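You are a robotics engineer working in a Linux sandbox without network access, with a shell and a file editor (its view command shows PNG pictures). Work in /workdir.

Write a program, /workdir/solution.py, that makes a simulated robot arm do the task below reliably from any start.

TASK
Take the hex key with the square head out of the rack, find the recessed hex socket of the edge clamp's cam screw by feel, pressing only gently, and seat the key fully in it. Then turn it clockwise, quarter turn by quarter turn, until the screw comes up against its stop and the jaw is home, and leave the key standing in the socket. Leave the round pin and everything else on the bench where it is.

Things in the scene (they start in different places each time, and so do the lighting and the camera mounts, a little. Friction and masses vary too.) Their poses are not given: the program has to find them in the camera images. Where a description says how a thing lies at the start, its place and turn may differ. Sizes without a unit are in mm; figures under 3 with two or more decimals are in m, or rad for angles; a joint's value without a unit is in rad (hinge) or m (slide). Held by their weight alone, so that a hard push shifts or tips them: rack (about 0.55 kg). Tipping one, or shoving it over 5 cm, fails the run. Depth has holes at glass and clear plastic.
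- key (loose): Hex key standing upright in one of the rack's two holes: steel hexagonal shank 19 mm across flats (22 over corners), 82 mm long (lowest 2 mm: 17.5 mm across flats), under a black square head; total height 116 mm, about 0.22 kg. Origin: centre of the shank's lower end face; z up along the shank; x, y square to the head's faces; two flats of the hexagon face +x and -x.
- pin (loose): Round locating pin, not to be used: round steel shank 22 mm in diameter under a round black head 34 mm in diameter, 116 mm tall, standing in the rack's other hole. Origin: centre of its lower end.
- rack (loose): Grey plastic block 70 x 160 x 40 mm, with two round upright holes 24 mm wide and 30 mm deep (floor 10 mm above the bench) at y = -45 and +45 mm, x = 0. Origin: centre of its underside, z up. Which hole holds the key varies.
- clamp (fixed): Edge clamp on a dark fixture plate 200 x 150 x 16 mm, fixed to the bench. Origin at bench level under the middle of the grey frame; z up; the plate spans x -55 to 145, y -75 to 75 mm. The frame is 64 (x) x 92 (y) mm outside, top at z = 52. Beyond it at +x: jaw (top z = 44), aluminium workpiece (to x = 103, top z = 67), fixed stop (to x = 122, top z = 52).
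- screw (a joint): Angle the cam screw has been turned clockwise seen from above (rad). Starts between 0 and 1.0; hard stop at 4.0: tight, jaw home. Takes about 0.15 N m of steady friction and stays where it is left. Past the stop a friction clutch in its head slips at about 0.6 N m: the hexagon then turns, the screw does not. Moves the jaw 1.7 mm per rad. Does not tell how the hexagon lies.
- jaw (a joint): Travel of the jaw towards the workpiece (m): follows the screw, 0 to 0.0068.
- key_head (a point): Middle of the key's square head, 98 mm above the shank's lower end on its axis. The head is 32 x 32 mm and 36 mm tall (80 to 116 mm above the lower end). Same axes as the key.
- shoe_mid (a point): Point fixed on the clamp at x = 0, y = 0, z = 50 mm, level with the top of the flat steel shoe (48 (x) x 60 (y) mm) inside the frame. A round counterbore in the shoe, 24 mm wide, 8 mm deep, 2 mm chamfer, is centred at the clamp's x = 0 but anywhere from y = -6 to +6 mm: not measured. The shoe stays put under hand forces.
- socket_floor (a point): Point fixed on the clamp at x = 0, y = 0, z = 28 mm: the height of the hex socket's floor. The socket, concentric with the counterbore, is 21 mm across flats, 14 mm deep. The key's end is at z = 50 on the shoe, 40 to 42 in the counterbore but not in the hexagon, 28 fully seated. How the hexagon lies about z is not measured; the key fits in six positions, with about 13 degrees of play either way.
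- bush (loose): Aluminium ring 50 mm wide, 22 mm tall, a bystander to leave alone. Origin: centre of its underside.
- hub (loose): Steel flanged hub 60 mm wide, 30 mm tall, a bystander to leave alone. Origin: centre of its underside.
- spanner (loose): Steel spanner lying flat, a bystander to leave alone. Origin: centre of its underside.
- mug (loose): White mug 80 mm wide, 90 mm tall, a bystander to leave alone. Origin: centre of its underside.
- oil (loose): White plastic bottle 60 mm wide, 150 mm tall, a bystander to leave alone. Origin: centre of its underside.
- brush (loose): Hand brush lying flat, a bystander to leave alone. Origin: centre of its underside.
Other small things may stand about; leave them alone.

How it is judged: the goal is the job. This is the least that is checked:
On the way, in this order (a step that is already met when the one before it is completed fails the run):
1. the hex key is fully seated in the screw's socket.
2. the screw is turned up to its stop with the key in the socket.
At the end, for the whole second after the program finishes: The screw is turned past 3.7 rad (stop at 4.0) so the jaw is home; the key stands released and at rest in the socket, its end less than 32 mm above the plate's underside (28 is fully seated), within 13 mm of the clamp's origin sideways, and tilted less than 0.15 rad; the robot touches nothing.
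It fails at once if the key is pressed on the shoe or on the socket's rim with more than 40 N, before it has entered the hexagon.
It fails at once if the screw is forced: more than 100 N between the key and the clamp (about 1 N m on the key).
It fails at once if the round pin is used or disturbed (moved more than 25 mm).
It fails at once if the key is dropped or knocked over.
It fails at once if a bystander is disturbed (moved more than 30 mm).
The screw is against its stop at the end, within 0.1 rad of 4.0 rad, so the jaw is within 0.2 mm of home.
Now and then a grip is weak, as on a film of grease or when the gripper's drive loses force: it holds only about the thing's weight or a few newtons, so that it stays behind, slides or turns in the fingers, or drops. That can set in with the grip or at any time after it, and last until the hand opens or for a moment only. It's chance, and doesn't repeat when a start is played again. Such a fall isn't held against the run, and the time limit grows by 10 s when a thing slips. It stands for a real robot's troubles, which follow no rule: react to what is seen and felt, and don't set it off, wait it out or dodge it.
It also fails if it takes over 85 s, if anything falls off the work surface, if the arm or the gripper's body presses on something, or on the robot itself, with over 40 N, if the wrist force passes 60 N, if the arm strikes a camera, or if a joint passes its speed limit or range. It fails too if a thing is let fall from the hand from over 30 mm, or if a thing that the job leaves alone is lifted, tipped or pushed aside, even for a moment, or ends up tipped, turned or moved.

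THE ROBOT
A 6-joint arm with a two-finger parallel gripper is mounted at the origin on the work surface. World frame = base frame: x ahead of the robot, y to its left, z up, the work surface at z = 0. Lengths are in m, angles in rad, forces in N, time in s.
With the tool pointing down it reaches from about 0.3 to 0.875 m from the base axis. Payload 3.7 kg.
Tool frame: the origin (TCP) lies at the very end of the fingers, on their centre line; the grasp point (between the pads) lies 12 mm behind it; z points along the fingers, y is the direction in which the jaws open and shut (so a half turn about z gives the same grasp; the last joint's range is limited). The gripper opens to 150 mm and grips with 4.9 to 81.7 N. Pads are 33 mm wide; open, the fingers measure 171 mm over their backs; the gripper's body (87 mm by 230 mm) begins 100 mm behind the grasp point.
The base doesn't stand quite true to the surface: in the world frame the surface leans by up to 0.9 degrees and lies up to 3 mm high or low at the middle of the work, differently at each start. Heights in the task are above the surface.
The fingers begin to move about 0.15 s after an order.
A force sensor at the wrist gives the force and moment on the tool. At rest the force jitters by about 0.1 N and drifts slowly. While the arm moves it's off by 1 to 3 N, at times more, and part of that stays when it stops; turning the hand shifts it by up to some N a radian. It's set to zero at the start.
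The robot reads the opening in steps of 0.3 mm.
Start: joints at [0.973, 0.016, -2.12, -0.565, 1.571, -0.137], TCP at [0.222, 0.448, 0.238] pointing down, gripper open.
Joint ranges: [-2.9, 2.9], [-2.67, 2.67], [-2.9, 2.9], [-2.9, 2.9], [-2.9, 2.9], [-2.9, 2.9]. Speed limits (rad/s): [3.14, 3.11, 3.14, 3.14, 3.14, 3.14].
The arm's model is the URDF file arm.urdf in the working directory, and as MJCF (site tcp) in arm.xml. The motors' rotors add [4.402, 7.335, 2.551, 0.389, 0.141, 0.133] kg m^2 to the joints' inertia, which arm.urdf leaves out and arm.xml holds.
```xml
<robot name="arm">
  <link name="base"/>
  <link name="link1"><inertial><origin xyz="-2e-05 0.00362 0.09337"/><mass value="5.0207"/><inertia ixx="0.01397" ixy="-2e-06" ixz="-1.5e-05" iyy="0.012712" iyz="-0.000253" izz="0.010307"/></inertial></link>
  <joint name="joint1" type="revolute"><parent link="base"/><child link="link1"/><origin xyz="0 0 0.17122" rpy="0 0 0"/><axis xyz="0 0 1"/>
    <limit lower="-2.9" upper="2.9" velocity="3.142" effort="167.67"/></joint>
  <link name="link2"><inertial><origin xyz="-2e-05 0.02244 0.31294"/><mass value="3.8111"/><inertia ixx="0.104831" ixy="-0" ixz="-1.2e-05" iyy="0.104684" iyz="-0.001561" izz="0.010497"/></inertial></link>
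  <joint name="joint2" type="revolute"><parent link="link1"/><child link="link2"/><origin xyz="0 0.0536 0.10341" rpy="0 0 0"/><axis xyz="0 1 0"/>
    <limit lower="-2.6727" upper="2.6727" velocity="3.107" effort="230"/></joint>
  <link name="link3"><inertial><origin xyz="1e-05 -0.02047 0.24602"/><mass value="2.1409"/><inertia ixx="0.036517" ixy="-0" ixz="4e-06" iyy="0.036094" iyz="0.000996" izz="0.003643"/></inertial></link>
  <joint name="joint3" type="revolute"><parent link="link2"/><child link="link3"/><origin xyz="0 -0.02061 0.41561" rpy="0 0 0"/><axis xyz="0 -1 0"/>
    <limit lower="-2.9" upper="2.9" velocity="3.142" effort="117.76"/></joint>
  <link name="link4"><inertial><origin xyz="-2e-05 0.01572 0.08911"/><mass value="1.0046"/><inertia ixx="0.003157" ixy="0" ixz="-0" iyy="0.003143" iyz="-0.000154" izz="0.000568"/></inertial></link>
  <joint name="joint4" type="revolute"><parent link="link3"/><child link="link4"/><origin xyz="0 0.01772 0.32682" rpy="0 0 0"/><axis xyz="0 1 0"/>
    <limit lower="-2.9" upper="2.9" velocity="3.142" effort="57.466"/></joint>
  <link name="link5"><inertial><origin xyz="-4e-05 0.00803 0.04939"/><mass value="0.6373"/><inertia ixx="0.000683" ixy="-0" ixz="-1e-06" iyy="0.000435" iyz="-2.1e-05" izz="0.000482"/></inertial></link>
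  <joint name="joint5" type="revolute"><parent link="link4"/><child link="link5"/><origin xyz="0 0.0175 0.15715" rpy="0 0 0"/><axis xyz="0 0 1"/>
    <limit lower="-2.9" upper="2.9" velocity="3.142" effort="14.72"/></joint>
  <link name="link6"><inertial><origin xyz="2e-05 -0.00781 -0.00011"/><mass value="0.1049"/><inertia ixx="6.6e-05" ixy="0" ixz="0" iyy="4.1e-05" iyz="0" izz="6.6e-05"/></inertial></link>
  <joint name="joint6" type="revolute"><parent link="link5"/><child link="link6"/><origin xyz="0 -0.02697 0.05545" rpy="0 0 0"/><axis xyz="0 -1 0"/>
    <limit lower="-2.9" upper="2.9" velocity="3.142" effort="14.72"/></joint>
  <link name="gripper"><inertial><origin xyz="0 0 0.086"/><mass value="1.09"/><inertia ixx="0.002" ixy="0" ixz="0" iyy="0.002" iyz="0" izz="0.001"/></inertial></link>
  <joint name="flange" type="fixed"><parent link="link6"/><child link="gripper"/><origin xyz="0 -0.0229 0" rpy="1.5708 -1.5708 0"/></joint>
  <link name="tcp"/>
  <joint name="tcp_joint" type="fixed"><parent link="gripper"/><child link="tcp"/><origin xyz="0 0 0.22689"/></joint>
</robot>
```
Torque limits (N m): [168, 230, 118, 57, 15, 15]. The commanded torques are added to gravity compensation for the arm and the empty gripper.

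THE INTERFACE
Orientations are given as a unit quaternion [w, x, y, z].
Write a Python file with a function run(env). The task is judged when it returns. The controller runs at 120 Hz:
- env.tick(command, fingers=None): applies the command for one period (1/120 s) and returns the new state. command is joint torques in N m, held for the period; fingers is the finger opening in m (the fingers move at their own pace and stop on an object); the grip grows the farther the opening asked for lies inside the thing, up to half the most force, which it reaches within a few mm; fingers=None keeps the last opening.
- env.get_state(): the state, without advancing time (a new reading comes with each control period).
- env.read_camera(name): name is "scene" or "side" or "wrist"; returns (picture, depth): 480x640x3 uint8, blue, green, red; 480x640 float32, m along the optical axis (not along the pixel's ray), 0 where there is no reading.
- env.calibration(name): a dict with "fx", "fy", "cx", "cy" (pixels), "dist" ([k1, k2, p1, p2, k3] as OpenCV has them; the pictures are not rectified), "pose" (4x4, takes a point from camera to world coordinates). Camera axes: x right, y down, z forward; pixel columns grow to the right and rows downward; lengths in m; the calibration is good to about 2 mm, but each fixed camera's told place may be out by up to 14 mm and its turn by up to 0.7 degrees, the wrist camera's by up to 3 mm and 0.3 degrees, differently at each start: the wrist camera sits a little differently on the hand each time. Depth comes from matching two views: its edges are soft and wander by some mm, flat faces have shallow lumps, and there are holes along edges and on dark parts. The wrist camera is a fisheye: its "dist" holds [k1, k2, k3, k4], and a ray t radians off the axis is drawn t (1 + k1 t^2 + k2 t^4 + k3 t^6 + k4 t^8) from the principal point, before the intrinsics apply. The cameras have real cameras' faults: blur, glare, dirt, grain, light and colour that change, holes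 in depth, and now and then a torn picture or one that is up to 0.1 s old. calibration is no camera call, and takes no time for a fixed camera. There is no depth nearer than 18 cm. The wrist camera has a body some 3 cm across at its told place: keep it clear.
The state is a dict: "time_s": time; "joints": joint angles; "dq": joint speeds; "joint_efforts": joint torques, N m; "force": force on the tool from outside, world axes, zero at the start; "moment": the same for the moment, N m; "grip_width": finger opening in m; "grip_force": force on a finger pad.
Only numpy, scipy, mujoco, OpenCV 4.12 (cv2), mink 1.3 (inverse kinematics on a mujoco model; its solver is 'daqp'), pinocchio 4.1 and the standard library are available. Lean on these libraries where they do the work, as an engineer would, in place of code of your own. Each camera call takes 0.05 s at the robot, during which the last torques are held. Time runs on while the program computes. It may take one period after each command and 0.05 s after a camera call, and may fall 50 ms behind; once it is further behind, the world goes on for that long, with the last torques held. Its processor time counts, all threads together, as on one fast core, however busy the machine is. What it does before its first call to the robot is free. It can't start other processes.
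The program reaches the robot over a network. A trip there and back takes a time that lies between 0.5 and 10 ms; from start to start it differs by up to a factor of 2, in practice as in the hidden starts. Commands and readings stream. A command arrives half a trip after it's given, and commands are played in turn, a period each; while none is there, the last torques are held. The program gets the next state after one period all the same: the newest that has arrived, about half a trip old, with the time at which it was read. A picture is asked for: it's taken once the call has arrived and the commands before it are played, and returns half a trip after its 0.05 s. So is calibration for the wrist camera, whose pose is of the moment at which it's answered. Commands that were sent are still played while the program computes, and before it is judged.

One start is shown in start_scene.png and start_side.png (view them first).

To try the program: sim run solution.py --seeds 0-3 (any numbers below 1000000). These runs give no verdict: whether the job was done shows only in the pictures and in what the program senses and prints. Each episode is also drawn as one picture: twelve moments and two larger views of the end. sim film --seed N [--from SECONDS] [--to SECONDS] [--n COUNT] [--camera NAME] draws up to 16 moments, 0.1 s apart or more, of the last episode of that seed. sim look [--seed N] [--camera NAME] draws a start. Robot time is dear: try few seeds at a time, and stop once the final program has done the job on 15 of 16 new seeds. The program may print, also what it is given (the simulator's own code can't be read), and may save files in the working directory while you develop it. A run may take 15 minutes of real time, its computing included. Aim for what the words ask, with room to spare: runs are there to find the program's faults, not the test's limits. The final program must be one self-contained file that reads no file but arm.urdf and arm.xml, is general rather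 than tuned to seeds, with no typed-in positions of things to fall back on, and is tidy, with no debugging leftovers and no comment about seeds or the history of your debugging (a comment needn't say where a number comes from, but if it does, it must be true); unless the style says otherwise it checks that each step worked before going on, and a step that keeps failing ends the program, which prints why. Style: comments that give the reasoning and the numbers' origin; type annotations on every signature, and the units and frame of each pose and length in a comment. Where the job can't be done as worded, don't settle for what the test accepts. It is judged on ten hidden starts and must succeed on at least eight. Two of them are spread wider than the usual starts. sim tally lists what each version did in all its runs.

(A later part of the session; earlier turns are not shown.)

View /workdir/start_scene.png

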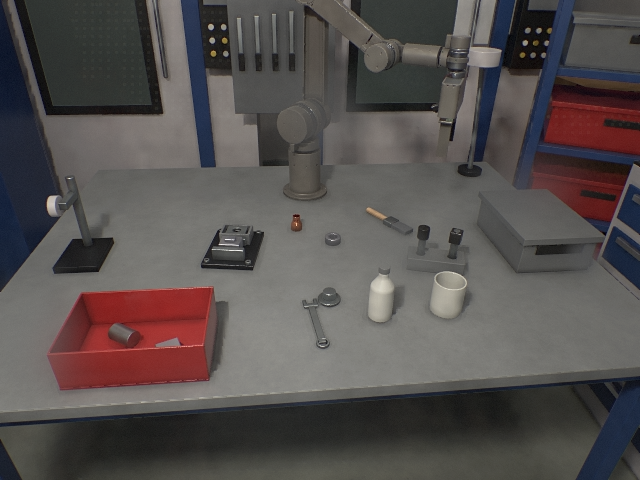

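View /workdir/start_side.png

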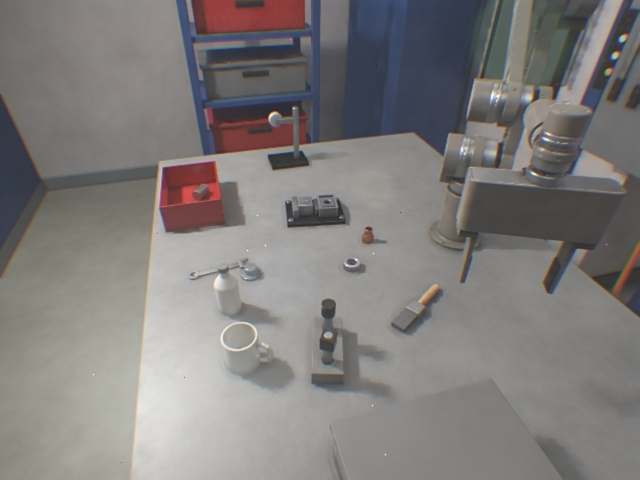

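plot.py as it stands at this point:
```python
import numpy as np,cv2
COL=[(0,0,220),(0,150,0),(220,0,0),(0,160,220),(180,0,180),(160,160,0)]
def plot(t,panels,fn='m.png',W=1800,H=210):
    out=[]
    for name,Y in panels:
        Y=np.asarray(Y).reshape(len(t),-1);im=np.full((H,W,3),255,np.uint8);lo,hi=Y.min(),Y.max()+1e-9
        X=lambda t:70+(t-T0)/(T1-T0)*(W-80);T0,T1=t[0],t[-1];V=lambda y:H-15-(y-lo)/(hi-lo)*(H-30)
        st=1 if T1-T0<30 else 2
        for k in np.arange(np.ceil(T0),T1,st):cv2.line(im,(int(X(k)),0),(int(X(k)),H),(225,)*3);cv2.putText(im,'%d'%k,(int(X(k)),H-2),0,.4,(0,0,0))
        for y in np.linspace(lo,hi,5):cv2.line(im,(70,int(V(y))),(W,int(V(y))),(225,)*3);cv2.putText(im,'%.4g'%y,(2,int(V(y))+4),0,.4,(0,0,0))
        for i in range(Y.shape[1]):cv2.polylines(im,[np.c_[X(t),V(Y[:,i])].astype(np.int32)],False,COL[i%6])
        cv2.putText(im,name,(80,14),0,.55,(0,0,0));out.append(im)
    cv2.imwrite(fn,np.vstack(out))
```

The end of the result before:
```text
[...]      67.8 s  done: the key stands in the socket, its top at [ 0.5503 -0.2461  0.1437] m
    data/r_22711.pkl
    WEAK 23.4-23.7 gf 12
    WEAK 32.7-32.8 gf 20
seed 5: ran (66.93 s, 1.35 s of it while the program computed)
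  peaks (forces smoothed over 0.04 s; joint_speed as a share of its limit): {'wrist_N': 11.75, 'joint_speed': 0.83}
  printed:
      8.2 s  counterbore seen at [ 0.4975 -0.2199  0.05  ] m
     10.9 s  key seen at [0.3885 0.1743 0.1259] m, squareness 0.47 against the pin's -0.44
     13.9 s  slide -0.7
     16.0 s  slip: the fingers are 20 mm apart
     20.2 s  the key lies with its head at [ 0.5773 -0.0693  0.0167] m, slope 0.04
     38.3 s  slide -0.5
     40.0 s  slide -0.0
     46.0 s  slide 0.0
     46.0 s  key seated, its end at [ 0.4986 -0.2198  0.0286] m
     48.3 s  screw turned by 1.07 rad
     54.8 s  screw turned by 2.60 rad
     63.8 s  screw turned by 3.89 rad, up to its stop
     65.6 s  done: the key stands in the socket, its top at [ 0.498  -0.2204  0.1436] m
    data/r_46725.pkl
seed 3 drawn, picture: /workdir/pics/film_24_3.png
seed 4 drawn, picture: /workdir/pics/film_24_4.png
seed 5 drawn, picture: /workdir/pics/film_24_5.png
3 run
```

```bash
cd /workdir; sim film --seed 5 --from 15 --to 37.5 --n 16 --camera side; python3 - <<'E'
from plot import *
import pickle
L,V=pickle.load(open('data/r_46725.pkl','rb'));L=L[(L[:,0]>13)&(L[:,0]<42)]
plot(L[:,0],[('z',L[:,[3,7]]),('F',L[:,8:11]),('M',L[:,11:14]),('w',L[:,14]),('gf',L[:,15]),('q',L[:,16:22])])
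for f in (47694,22711,46725):
    L,V=pickle.load(open('data/r_%d.pkl'%f,'rb'));print(L[:,16:22].min(0).round(2),L[:,16:22].max(0).round(2),np.diff(L[:,0]).max())
E
ls -t pics | head -1
```

View /workdir/m.png

```text
picture: /workdir/pics/part_0_5.png
[-1.02 -0.28 -2.48 -1.57  0.85 -1.8 ] [ 0.97  0.73 -1.75 -0.54  2.23  1.87] 0.18329999999999913
[-0.89 -0.25 -2.45 -1.48  0.84 -1.79] [ 0.97  0.71 -1.71 -0.44  2.21  1.88] 0.1750000000000007
[-0.98 -0.28 -2.7  -1.81  0.86 -2.31] [ 0.97  0.71 -1.89 -0.38  2.18  1.56] 0.17499999999999893
part_0_5.png
```

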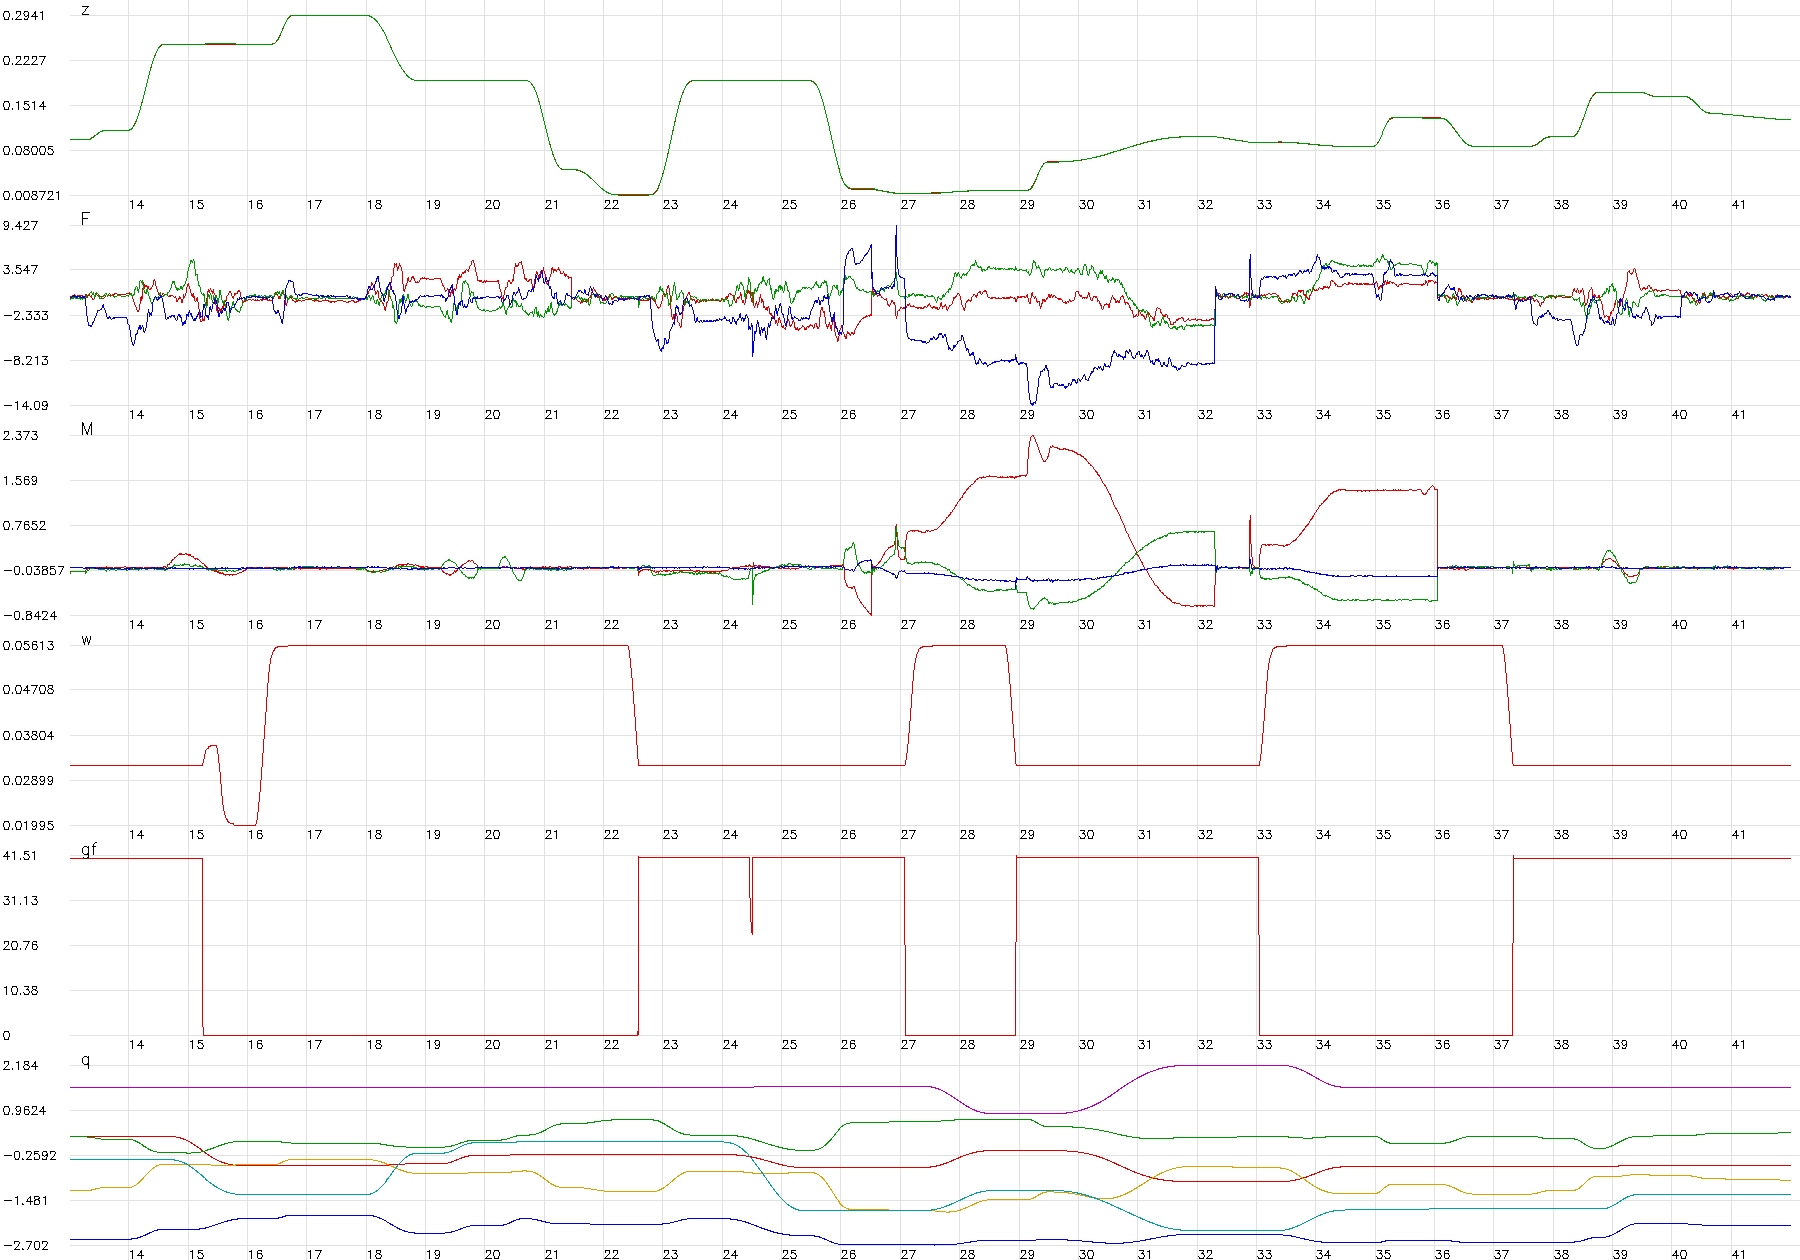

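View /workdir/pics/part_0_5.png

```bash
cd /workdir; sed -n '/^class Job/,$p' solution.py; awk 'length>100' solution.py | wc -l
```

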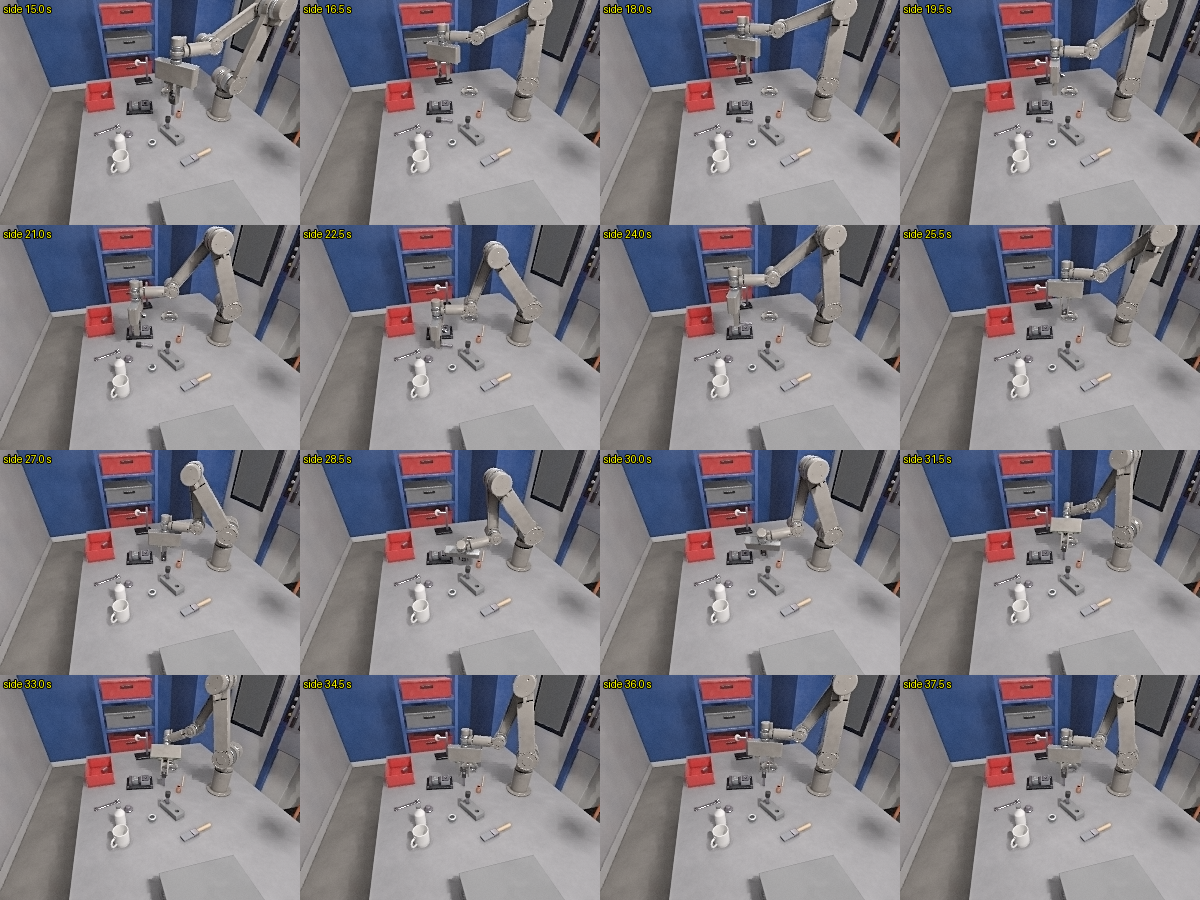

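```text
class Job:
    """The steps of the task, each with its own check."""

    PRESS = 7.0  # N: well above the sensor's error while moving, far below the 40 N allowed
    LIGHT_PRESS = 3.5  # N, on the hexagon's rim: more can wedge a key that is not lined up
    DRAG_TORQUE = 0.07  # N m: half the screw's friction, so above it the key bears on the flats
    # N m above the running friction. The key's corners can ride over the socket's flats at
    # about 0.3 N m (measured), so the stop has to be felt well before the clutch's 0.6 N m.
    STOP_RISE = 0.05

    def __init__(self, env: Any) -> None:
        self.arm = Arm(env)
        self.camera = WristCamera(self.arm)
        self.survey = Survey(env)
        self.rack = self.survey.find(RACK, np.radians(np.arange(0, 180, 10)))
        self.clamp = self.survey.find(CLAMP, np.radians(np.arange(0, 360, 10)))
        self.socket = np.zeros(3)  # m, on the screw's axis
        self.tip = TCP_TO_END * UP  # m, the held key's lower end, tool frame
        self.turned = 0.0  # rad that the screw has been felt to turn
        self.friction: list[float] = []  # N m, torques felt while it turned
        self.scenery = np.zeros((0, 3))  # m, points seen from the wrist before the key was moved
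        self.last_held = np.zeros(3)  # m, the TCP when the head was last felt between the fingers

    def say(self, text: str) -> None:
        print(f"{self.arm.state['time_s']:5.1f} s  {text}")

    # --- finding things

    def locate_counterbore(self) -> None:
        """Measure the counterbore, the bench's lean and the error of the camera's mount."""
        arm, camera = self.arm, self.camera
        origin, clamp_yaw = self.clamp
        along = PLATE_MIDDLE_X * heading(clamp_yaw)
        yaw = bearing(origin) + QUARTER
        arm.move(camera.stand(origin + along, TRAVEL_Z, yaw), yaw)
        view = camera.look()
        shoe_z = fit_surface(view.points) @ at_height(origin + along, 1.0) + SHOE_TOP
        # From afar the clamp looks much the same turned by half a turn, so try both ends.
        mouth, _ = max((view.find_bore(at_height(end, shoe_z), 0.035)
                        for end in (origin, origin + 2 * along)), key=lambda bore: bore[1])
        # The mount's error turns with the hand, so it cancels between two opposite views.
        # On the way the fingers sweep 0.1 m around the bore; the survey may be 0.03 m out.
        z = min(self.survey.tallest(mouth, mouth, 0.13) + 0.03, TRAVEL_Z)
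        arm.move(camera.stand(mouth, z, yaw))
        first, first_plane = self.measure_bore(mouth)
        arm.move_learning_offset(camera.stand(mouth, z, yaw - np.pi), yaw - np.pi)
        second, second_plane = self.measure_bore(mouth)
        camera.mount[:3, 3] += hand_rotation(arm.yaw).T @ at_height((first - second) / 2, 0.0)
        arm.level((first_plane + second_plane) / 2)
        self.socket = transform(np.linalg.inv(arm.bench), (first + second) / 2)
        self.say(f"counterbore seen at {self.socket.round(4)} m")
        arm.move(at_height(arm.point, TRAVEL_Z))
        self.scenery = camera.look().points

    def measure_bore(self, guess: Array) -> tuple[Array, Array]:
        """The counterbore's mouth (m) near a guess (m), and the plane of the bench around it."""
        for _ in range(3):
            view = self.camera.look()
            mouth, likeness = view.find_bore(guess, 0.015)
            if likeness > 0.7:
                return mouth, fit_surface(view.around(mouth, 0.25))
            # Dirt on the lens may be in the way: look through another part of it.
            self.arm.move(self.arm.point + 0.025 * heading(self.arm.yaw))
        raise Failure("no counterbore is seen where the clamp should be")

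    def find_key_in_rack(self) -> Head:
        """Tell the square head from the round one."""
        middle, rack_yaw = self.rack
        top = at_height(middle, RACK_FLOOR + KEY_LENGTH)
        for yaw in bearing(middle) + np.array([0.0, 0.8, -0.8]):  # another side if in doubt
            self.arm.move(self.camera.stand(middle, TRAVEL_Z, yaw), yaw)
            view = self.camera.look()
            heads = [view.find_head(top + y * heading(rack_yaw + QUARTER), 0.045)
                     for y in (-RACK_HOLE_Y, RACK_HOLE_Y)]
            if all(heads):
                pin, key = sorted(heads, key=lambda head: head.squareness)
                if key.squareness > max(0.0, pin.squareness + 0.2):
                    self.say(f"key seen at {key.top.round(4)} m, squareness "
                             f"{key.squareness:.2f} against the pin's {pin.squareness:.2f}")
                    self.scenery = np.vstack([self.scenery, view.points])
                    return key
        raise Failure("the key cannot be told from the pin")

    def key_end(self) -> Array:
        """Where (m) the held key's lower end is."""
        return transform(self.arm.pose(), self.tip)

    def is_in_clamp(self, head: Head, below: float) -> bool:
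        """Whether this head is above the socket, with the key's end below a height (m)."""
        return bool(np.linalg.norm((head.top - self.socket)[:2]) < 0.03
                    and head.top[2] - KEY_LENGTH < below)

    # --- holding the key

    def comply(self, press: float, push: Array = np.zeros(3), turn: float = 0.0) -> None:
        """One period of yielding to touch: press down (N), push sideways (N), turn (rad/s)."""
        arm, felt = self.arm, self.arm.felt()
        # The moment at the end of this long lever tells a side force far better than the force
        # channels do, which wander by newtons.
        side = np.array([-felt[4], felt[3], 0.0]) / (FLANGE_TO_TCP + self.tip[2])
        # m/s per N: against contacts of a few N/mm these settle slower than the servo does.
        velocity = 0.0025 * (side + push) + 0.0013 * (felt[2] - press) * UP
        arm.point = arm.point + np.clip(velocity, -0.02, 0.02) * DT
        arm.yaw += turn * DT
        arm.tick()

    def note_grip(self) -> bool:
        """Whether the fingers are a head's width apart; if so, remember where the hand is."""
        held = abs(self.arm.state["grip_width"] - HEAD_WIDTH) < 0.002
        if held:
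            self.last_held = self.arm.point
        return held

    def check_grip(self) -> None:
        """Raise Slip if the head has left the fingers or has turned and prised them apart."""
        if not self.note_grip():
            raise Slip(f"the fingers are {self.arm.state['grip_width'] * 1000:.0f} mm apart")

    def check_free(self) -> None:
        """Raise Slip if the hand or the key comes down on something, so is not where it was seen."""
        if self.arm.felt()[2] > 12.0:  # N: clear of the sensor's error in a quick move
            raise Slip("unexpected contact from below")

    def measure_slide(self) -> float:
        """Look at the key in the hand; returns how far (m) it has slid down, and allows for it."""
        expected = self.key_end() + KEY_LENGTH * UP
        # Only the strip between the pads is searched, since the fingers are just as high.
        strip = self.camera.look().around(expected, 0.010)[:, 2]
        strip = strip[np.abs(strip - expected[2]) < TCP_BELOW_TOP]
        self.check_grip()
        if len(strip) < 10:  # no depth: the head is too near the camera, or too dark
            return 0.0
        slide = float(expected[2] - np.percentile(strip, 70))
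        self.tip = self.tip + slide * UP
        return slide

    def grip(self, head: Head) -> None:
        """Grip the standing key by its head, with room in the wrist for a quarter turn."""
        arm = self.arm
        yaw = nearest_equivalent(head.yaw, bearing(head.top) + 0.75, QUARTER)
        self.tip = TCP_TO_END * UP
        arm.move(head.top + HOVER * UP, yaw)
        arm.zero = arm.hold(0.05)
        arm.move(head.top - TCP_BELOW_TOP * UP, speed=0.07, watch=self.check_free)
        arm.tare()
        arm.opening = SHUT
        for _ in range(round(0.6 / DT)):  # s: the fingers' delay and travel, then centring
            self.comply(0.0)
        self.check_grip()

    def move_key(self, point: Array, yaw: Optional[float] = None,
                 pitch: Optional[float] = None) -> None:
        """Move the TCP (m) with the key in hand. A loss is raised once the arm is at rest."""
        self.arm.move(point, yaw, pitch, watch=self.note_grip)
        self.check_grip()

    def open_hand(self) -> None:
        """Open the fingers where they are."""
        self.arm.opening = OPEN
        for _ in range(4):
            self.arm.hold(0.4)
            if self.arm.state["grip_width"] > OPEN - 0.004:
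                return
        raise Failure("the fingers do not open")

    def release(self) -> Optional[Head]:
        """Let go, rise clear of the key and see where it stands, if it does."""
        arm = self.arm
        top = self.key_end() + KEY_LENGTH * UP
        self.open_hand()
        # After a slip the key may stand higher than thought, too near for depth: look from higher.
        for z in (top[2] + HOVER, max(top[2] + HOVER, TRAVEL_Z)):
            arm.move(at_height(arm.point, z))
            head = self.camera.look().find_standing_key(top)
            if head and head.top[2] < z - 0.005:
                return head
        return None

    # --- from the rack into the socket

    def lift_off(self) -> None:
        """Raise the key a little and see that it comes along; if not, set it down again."""
        arm, start = self.arm, self.arm.point
        arm.move(start + 0.015 * UP, speed=0.04)
        slide = self.measure_slide()
        if slide > 0.003:  # m, several times the depth's error
            arm.move(start + min(slide, 0.015) * UP, speed=0.03, watch=self.check_free)
            raise Slip(f"the key stayed {slide * 1000:.0f} mm behind")

    def carry(self) -> None:
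        """Bring the held key to just above the counterbore."""
        arm = self.arm
        way = at_height(self.socket - arm.point, 0.0)
        # The survey still shows the key itself, so begin the corridor beyond it.
        tallest = self.survey.tallest(arm.point + 0.09 * way / np.linalg.norm(way), self.socket, 0.045)
        # Clearance (m) for as much as the key can slide down and still be held.
        clear = TCP_BELOW_TOP + self.tip[2]
        self.move_key(at_height(arm.point, max(tallest, SHOE_TOP) + clear))
        # This yaw leaves the wrist room for the search and the first quarter turn.
        self.move_key(at_height(self.socket, arm.point[2]), bearing(self.socket) + 1.2)
        self.move_key(at_height(self.socket, SHOE_TOP + clear))
        self.measure_slide()
        arm.zero = arm.hold(0.1)

    def feel_for_counterbore(self) -> None:
        """Touch down at and then around the place seen, until the key's end sinks below the shoe."""
        arm = self.arm
        # The chamfer draws the end in from 4 mm away, so touches 5.5 mm apart leave no gaps.
        # The key can swing only along the pads, which is why those directions come first.
        ring = [heading(arm.yaw + k * np.pi / 3) for k in (0, 3, 1, 4, 2, 5)]
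        for offset in [np.zeros(3)] + [0.0055 * v for v in ring] + [0.011 * v for v in ring[:2]]:
            above = at_height(self.socket + offset, SHOE_TOP + 0.003 + self.tip[2])
            arm.move(above, speed=0.05, watch=self.check_free)
            for _ in range(round(2.5 / DT)):
                self.comply(self.PRESS)
                self.check_grip()
                depth = SHOE_TOP - self.key_end()[2]
                if depth > 0.006:  # m: both chamfers are passed
                    return
                if depth < 0.0015 and arm.felt()[2] > self.PRESS:  # flat on the shoe
                    break
            self.measure_slide()  # the key may have slid in ahead of the hand
            if SHOE_TOP - self.key_end()[2] > 0.006:
                return
            self.say(f"touched the shoe at {self.key_end().round(4)} m")
            arm.move(at_height(arm.point, above[2]))
        raise Failure("the counterbore cannot be felt where it was seen")

    def feel_for_hexagon(self) -> bool:
        """Twist the key under a light press until it sinks; whether it reached the floor."""
        arm = self.arm
        start, direction, rate, resting = arm.yaw, -1, 0.0, 0.0
        for time in np.arange(0, 8.0, DT):
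            height, felt = self.key_end()[2], arm.felt()
            if height < SOCKET_FLOOR - 0.003:
                raise Slip("the hand slid down the key")
            at_floor = height < SOCKET_FLOOR + 0.0015
            resting = resting + DT if at_floor and felt[2] > 0.6 * self.PRESS else 0.0
            if resting > 0.15:
                return True
            # Sweep a little over the hexagon's period, and turn away from flats that bind.
            if felt[5] > self.DRAG_TORQUE or arm.yaw < start - 1.2:
                direction = 1
            elif felt[5] < -self.DRAG_TORQUE or arm.yaw > start + 0.4:
                direction = -1
            blocked = not at_floor and felt[2] > 0.5 * self.LIGHT_PRESS
            rate += np.clip(0.45 * direction * blocked - rate, -4 * DT, 4 * DT)
            press = self.LIGHT_PRESS if height > HEXAGON_RIM - 0.006 else self.PRESS
            # A circling push of 1 N walks the end off the rim if it rests there off-centre.
            self.comply(press, blocked * heading(5 * time), rate)
            self.check_grip()
        return False

    def seat(self) -> None:
        """From the counterbore down to the socket's floor, checked by touch and by sight."""
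        for _ in range(3):
            on_floor = self.feel_for_hexagon()
            self.measure_slide()
            if abs(self.tip[2] - TCP_TO_END) > 0.004:
                raise Slip("the key has slid in the fingers")
            if on_floor and self.key_end()[2] < SEATED:
                self.say(f"key seated, its end at {self.key_end().round(4)} m")
                return
            self.say("the key hangs in the socket; easing it up for another try")
            for _ in range(round(1.5 / DT)):
                self.comply(-2 * self.PRESS if self.key_end()[2] < HEXAGON_RIM + 0.001 else 0.0)
            self.arm.move(self.arm.point, bearing(self.socket) + 1.0)
        raise Failure("the key does not go down into the hexagon")

    # --- turning

    def twist(self, to_yaw: float) -> Literal["free", "resisted", "rode over"]:
        """Turn clockwise down to a hand yaw, or until the screw no longer follows."""
        arm = self.arm
        floor = arm.point[2] - 0.002  # m: a slipping hand must not follow its press down the key
        rate, torque, before, loaded_at = 0.0, 0.0, self.turned, arm.yaw
        while arm.yaw > to_yaw:
            near_stop = self.turned > 2.7  # rad: the stop is at least 3 from the start
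            # rad/s: meet the stop slowly, and brake at 2 rad/s^2 towards the end of the turn.
            wanted = min(0.35 if near_stop else 0.8, 2 * np.sqrt(arm.yaw - to_yaw) + 0.02)
            rate += np.clip(wanted - rate, -3 * DT, 2 * DT)
            self.comply(self.LIGHT_PRESS if arm.point[2] > floor else 0.0, turn=-rate)
            self.check_grip()
            torque += 0.4 * (arm.felt()[5] - torque)
            if len(self.friction) > 60 and torque > np.median(self.friction) + self.STOP_RISE:
                return "resisted"
            if torque > self.DRAG_TORQUE:
                self.friction.append(torque)
                self.turned += rate * DT
                loaded_at = arm.yaw
            elif near_stop and self.turned > before + 0.1 and arm.yaw < loaded_at - 0.25:
                return "rode over"  # the held key turns freely: its corners have passed the flats
        return "free"

    def quarter_turn(self) -> bool:
        """Turn the seated key by a quarter turn at most; whether the screw is at its stop."""
        end = self.arm.yaw - QUARTER
        while (outcome := self.twist(end)) == "resisted":
            # A passing jolt does not come again at the same angle; the stop does.
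            met = self.arm.yaw
            self.ease_back()
            if self.twist(met - 0.08) == "resisted":
                self.ease_back()
                return True
        if outcome == "rode over":
            self.say("the screw stood still and the key rode over the socket's flats")
        return outcome == "rode over"

    def ease_back(self) -> None:
        """Unload the key by turning back 0.15 rad, a third of its play, so the screw stays put."""
        for rate in 0.375 * (1 - np.cos(np.linspace(0, 2 * np.pi, round(0.4 / DT)))):
            self.comply(0.0, turn=rate)

    # --- after a fall

    def recover(self) -> Head:
        """Find the key after it has left the hand, and stand it up if it lies."""
        self.tip = TCP_TO_END * UP
        known = KDTree(self.scenery[self.scenery[:, 2] > 0.004])
        for turn in (0.0, 1.5, -1.5):  # the gripper hides one side of each view
            near = self.last_held
            self.arm.move(at_height(self.arm.point, max(self.arm.point[2], TRAVEL_Z)))
            yaw = bearing(near) + turn
            self.arm.move(self.camera.stand(near, TRAVEL_Z, yaw), yaw, 0.0)
            view = self.camera.look()
            head = view.find_standing_key(near) or view.find_standing_key(self.socket)
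            fallen = None if head else view.find_fallen_key(near, known)
            if fallen:
                try:
                    self.pick_up_fallen(fallen, known)
                except Slip as slip:
                    self.say(f"slip: {slip}")
                head = self.release()
            if head:
                return head
        raise Failure("the key has fallen, and could not be found and stood up")

    def pick_up_fallen(self, key: FallenKey, known: KDTree) -> None:
        """Lift the lying key by its head from straight above, and stand it on a clear spot."""
        arm = self.arm
        if not 0.3 < np.linalg.norm(key.head[:2]) < 0.85:  # m, the arm's reach
            raise Failure("the key has fallen out of reach")
        yaw = nearest_equivalent(key.yaw, bearing(key.head), np.pi)
        arm.move(self.camera.stand(key.head, TRAVEL_Z, yaw), yaw)
        view = self.camera.look()
        key = view.find_fallen_key(key.head, known) or key
        self.say(f"the key lies with its head at {key.head.round(4)} m, slope {key.slope:.2f}")
        point = key.head - 0.008 * UP  # m: the fingertips stay 8 mm above what it lies on
        along, across, _ = np.abs((view.points - point) @ hand_rotation(key.yaw)).T
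        under_fingers = (along < 0.02) & (across > OPEN / 2 - 0.002) & (across < OPEN / 2 + 0.014)
        heights = view.points[under_fingers, 2]
        if np.sum((heights > point[2]) & (heights < TRAVEL_Z - 0.02)) > 5:
            raise Failure("the fallen key lies too close to something else to be gripped")
        half_body = 0.075 * heading(key.yaw + QUARTER)  # with the radius, the gripper's 230 mm
        if self.survey.tallest(point - half_body, point + half_body, 0.06) > point[2] + 0.105:
            raise Failure("the fallen key lies too close to something tall to be gripped")
        arm.move(at_height(point, TRAVEL_Z), nearest_equivalent(key.yaw, yaw, np.pi))
        arm.move(point + 0.04 * UP)
        arm.zero = arm.hold(0.1)
        arm.move(point, speed=0.05, watch=self.check_free)
        self.shut_hand()
        self.move_key(at_height(point, TRAVEL_Z))
        # way is 1 if the shank points along the tool's x, else -1.
        way = round(np.cos(key.yaw - arm.yaw))
        spot, shank_yaw = self.clear_spot()
        yaw = nearest_equivalent(shank_yaw + (way < 0) * np.pi, bearing(spot), 2 * np.pi)
        self.move_key(at_height(spot, TRAVEL_Z), yaw, way * (key.slope - LYING_SLOPE))
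        self.move_key(at_height(spot, 0.018))
        self.set_down()
        self.stand_up(spot, way)

    def clear_spot(self) -> tuple[Array, float]:
        """Where (m) to lay the key's head, and its shank's yaw, with room to stand it up.

        The shank lies across the arm, where the wrist alone can lean the hand to either side.
        """
        spots = [radius * heading(yaw) for radius in np.arange(0.4, 0.7, 0.04)
                 for yaw in np.arange(-1.0, 1.0, 0.06)]
        floor = KDTree(self.scenery[::2, :2])
        for spot in sorted(spots, key=lambda spot: np.linalg.norm(spot - self.socket)):
            for yaw in bearing(spot) + np.array([QUARTER, -QUARTER]):
                ahead, wide = heading(yaw), 0.075 * heading(yaw + QUARTER)
                # Tallest thing (m) that the gripper's body clears at each distance (m) along the
                # shank, as it leans back over the lying key, stands upright and leans ahead.
                if any(self.survey.tallest(spot + d * ahead - wide, spot + d * ahead + wide, 0.07) > z
                       for d, z in ((-0.12, 0.055), (0.0, 0.105), (0.12, 0.12))):
                    continue
                patches = floor.query_ball_point([spot[:2], (spot + 0.07 * ahead)[:2]], 0.05)
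                if all(len(p) > 50 and self.scenery[::2, 2][p].max() < 0.005 for p in patches):
                    return spot, float(yaw)
            self.arm.tick()  # keep the servo running during the search
        raise Failure("there is no clear spot on which to stand the key up")

    def shut_hand(self) -> None:
        """Close the fingers on the head where they are."""
        self.arm.opening = SHUT
        self.arm.hold(0.5)
        self.check_grip()

    def set_down(self) -> None:
        """Lower the held key at 15 mm/s until the bench carries it, and open the hand."""
        arm = self.arm
        arm.tare()
        for _ in range(round(1.6 / DT)):
            arm.point = arm.point - 0.015 * DT * UP
            arm.tick()
            if arm.felt()[2] > self.LIGHT_PRESS:
                self.open_hand()
                return
        self.check_grip()
        raise Failure("the bench is not felt under the key")

    def stand_up(self, spot: Array, way: int) -> None:
        """Stand up the key whose head lies at spot (m), its shank along way times the tool's x.

        The quarter turn is split between the hand leaning one way to grip and the other to let go.
        """
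        arm = self.arm
        lean = way * (QUARTER - LYING_SLOPE) / 2

        def tcp(z: float, pitch: float) -> Array:
            """TCP (m) that puts the grasp point z (m) above the spot."""
            return at_height(spot, z) + GRASP_TO_TCP * hand_rotation(arm.yaw, pitch)[:, 2]

        standing = KEY_LENGTH - HEAD_HEIGHT / 2
        arm.move(tcp(0.025, lean), pitch=lean)  # m: keeps the pads' corners 5 mm off the bench
        self.shut_hand()
        self.move_key(tcp(0.07, lean))  # m: from here the end stays clear as it swings down
        self.move_key(tcp(standing + 0.012, -lean), pitch=-lean)
        self.set_down()
        arm.move(tcp(standing, 0.0), pitch=0.0)

    # --- the whole

    def do(self) -> None:
        """Grip, do what the key's place calls for, let go and look, until the screw is home."""
        self.locate_counterbore()
        head = self.find_key_in_rack()
        home = False
        for _ in range(10):  # three grips do it; the rest are for slips
            try:
                self.grip(head)
                if not self.is_in_clamp(head, HEXAGON_RIM + 0.003):
                    self.lift_off()
                    self.carry()
                    self.feel_for_counterbore()
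                if not self.is_in_clamp(head, SEATED):
                    self.seat()
                home = home or self.quarter_turn()
                self.say(f"screw turned by {self.turned:.2f} rad" + ", up to its stop" * home)
            except Slip as slip:
                self.say(f"slip: {slip}")
            head = self.release() or self.recover()
            if home and self.is_in_clamp(head, SEATED):
                self.arm.move(at_height(self.arm.point, TRAVEL_Z))
                self.arm.hold(0.3)
                self.say(f"done: the key stands in the socket, its top at {head.top.round(4)} m")
                return
            if not home and self.turned > 4.8:  # rad: well over the screw's whole travel
                raise Failure("no stop is felt within the screw's travel")
        raise Failure("the key keeps slipping")


def run(env: Any) -> None:
    cv2.setNumThreads(1)  # the time of all threads is counted, so more of them gain nothing
    try:
        Job(env).do()
    except Failure as failure:
        print(f"Gave up: {failure}")
6
```

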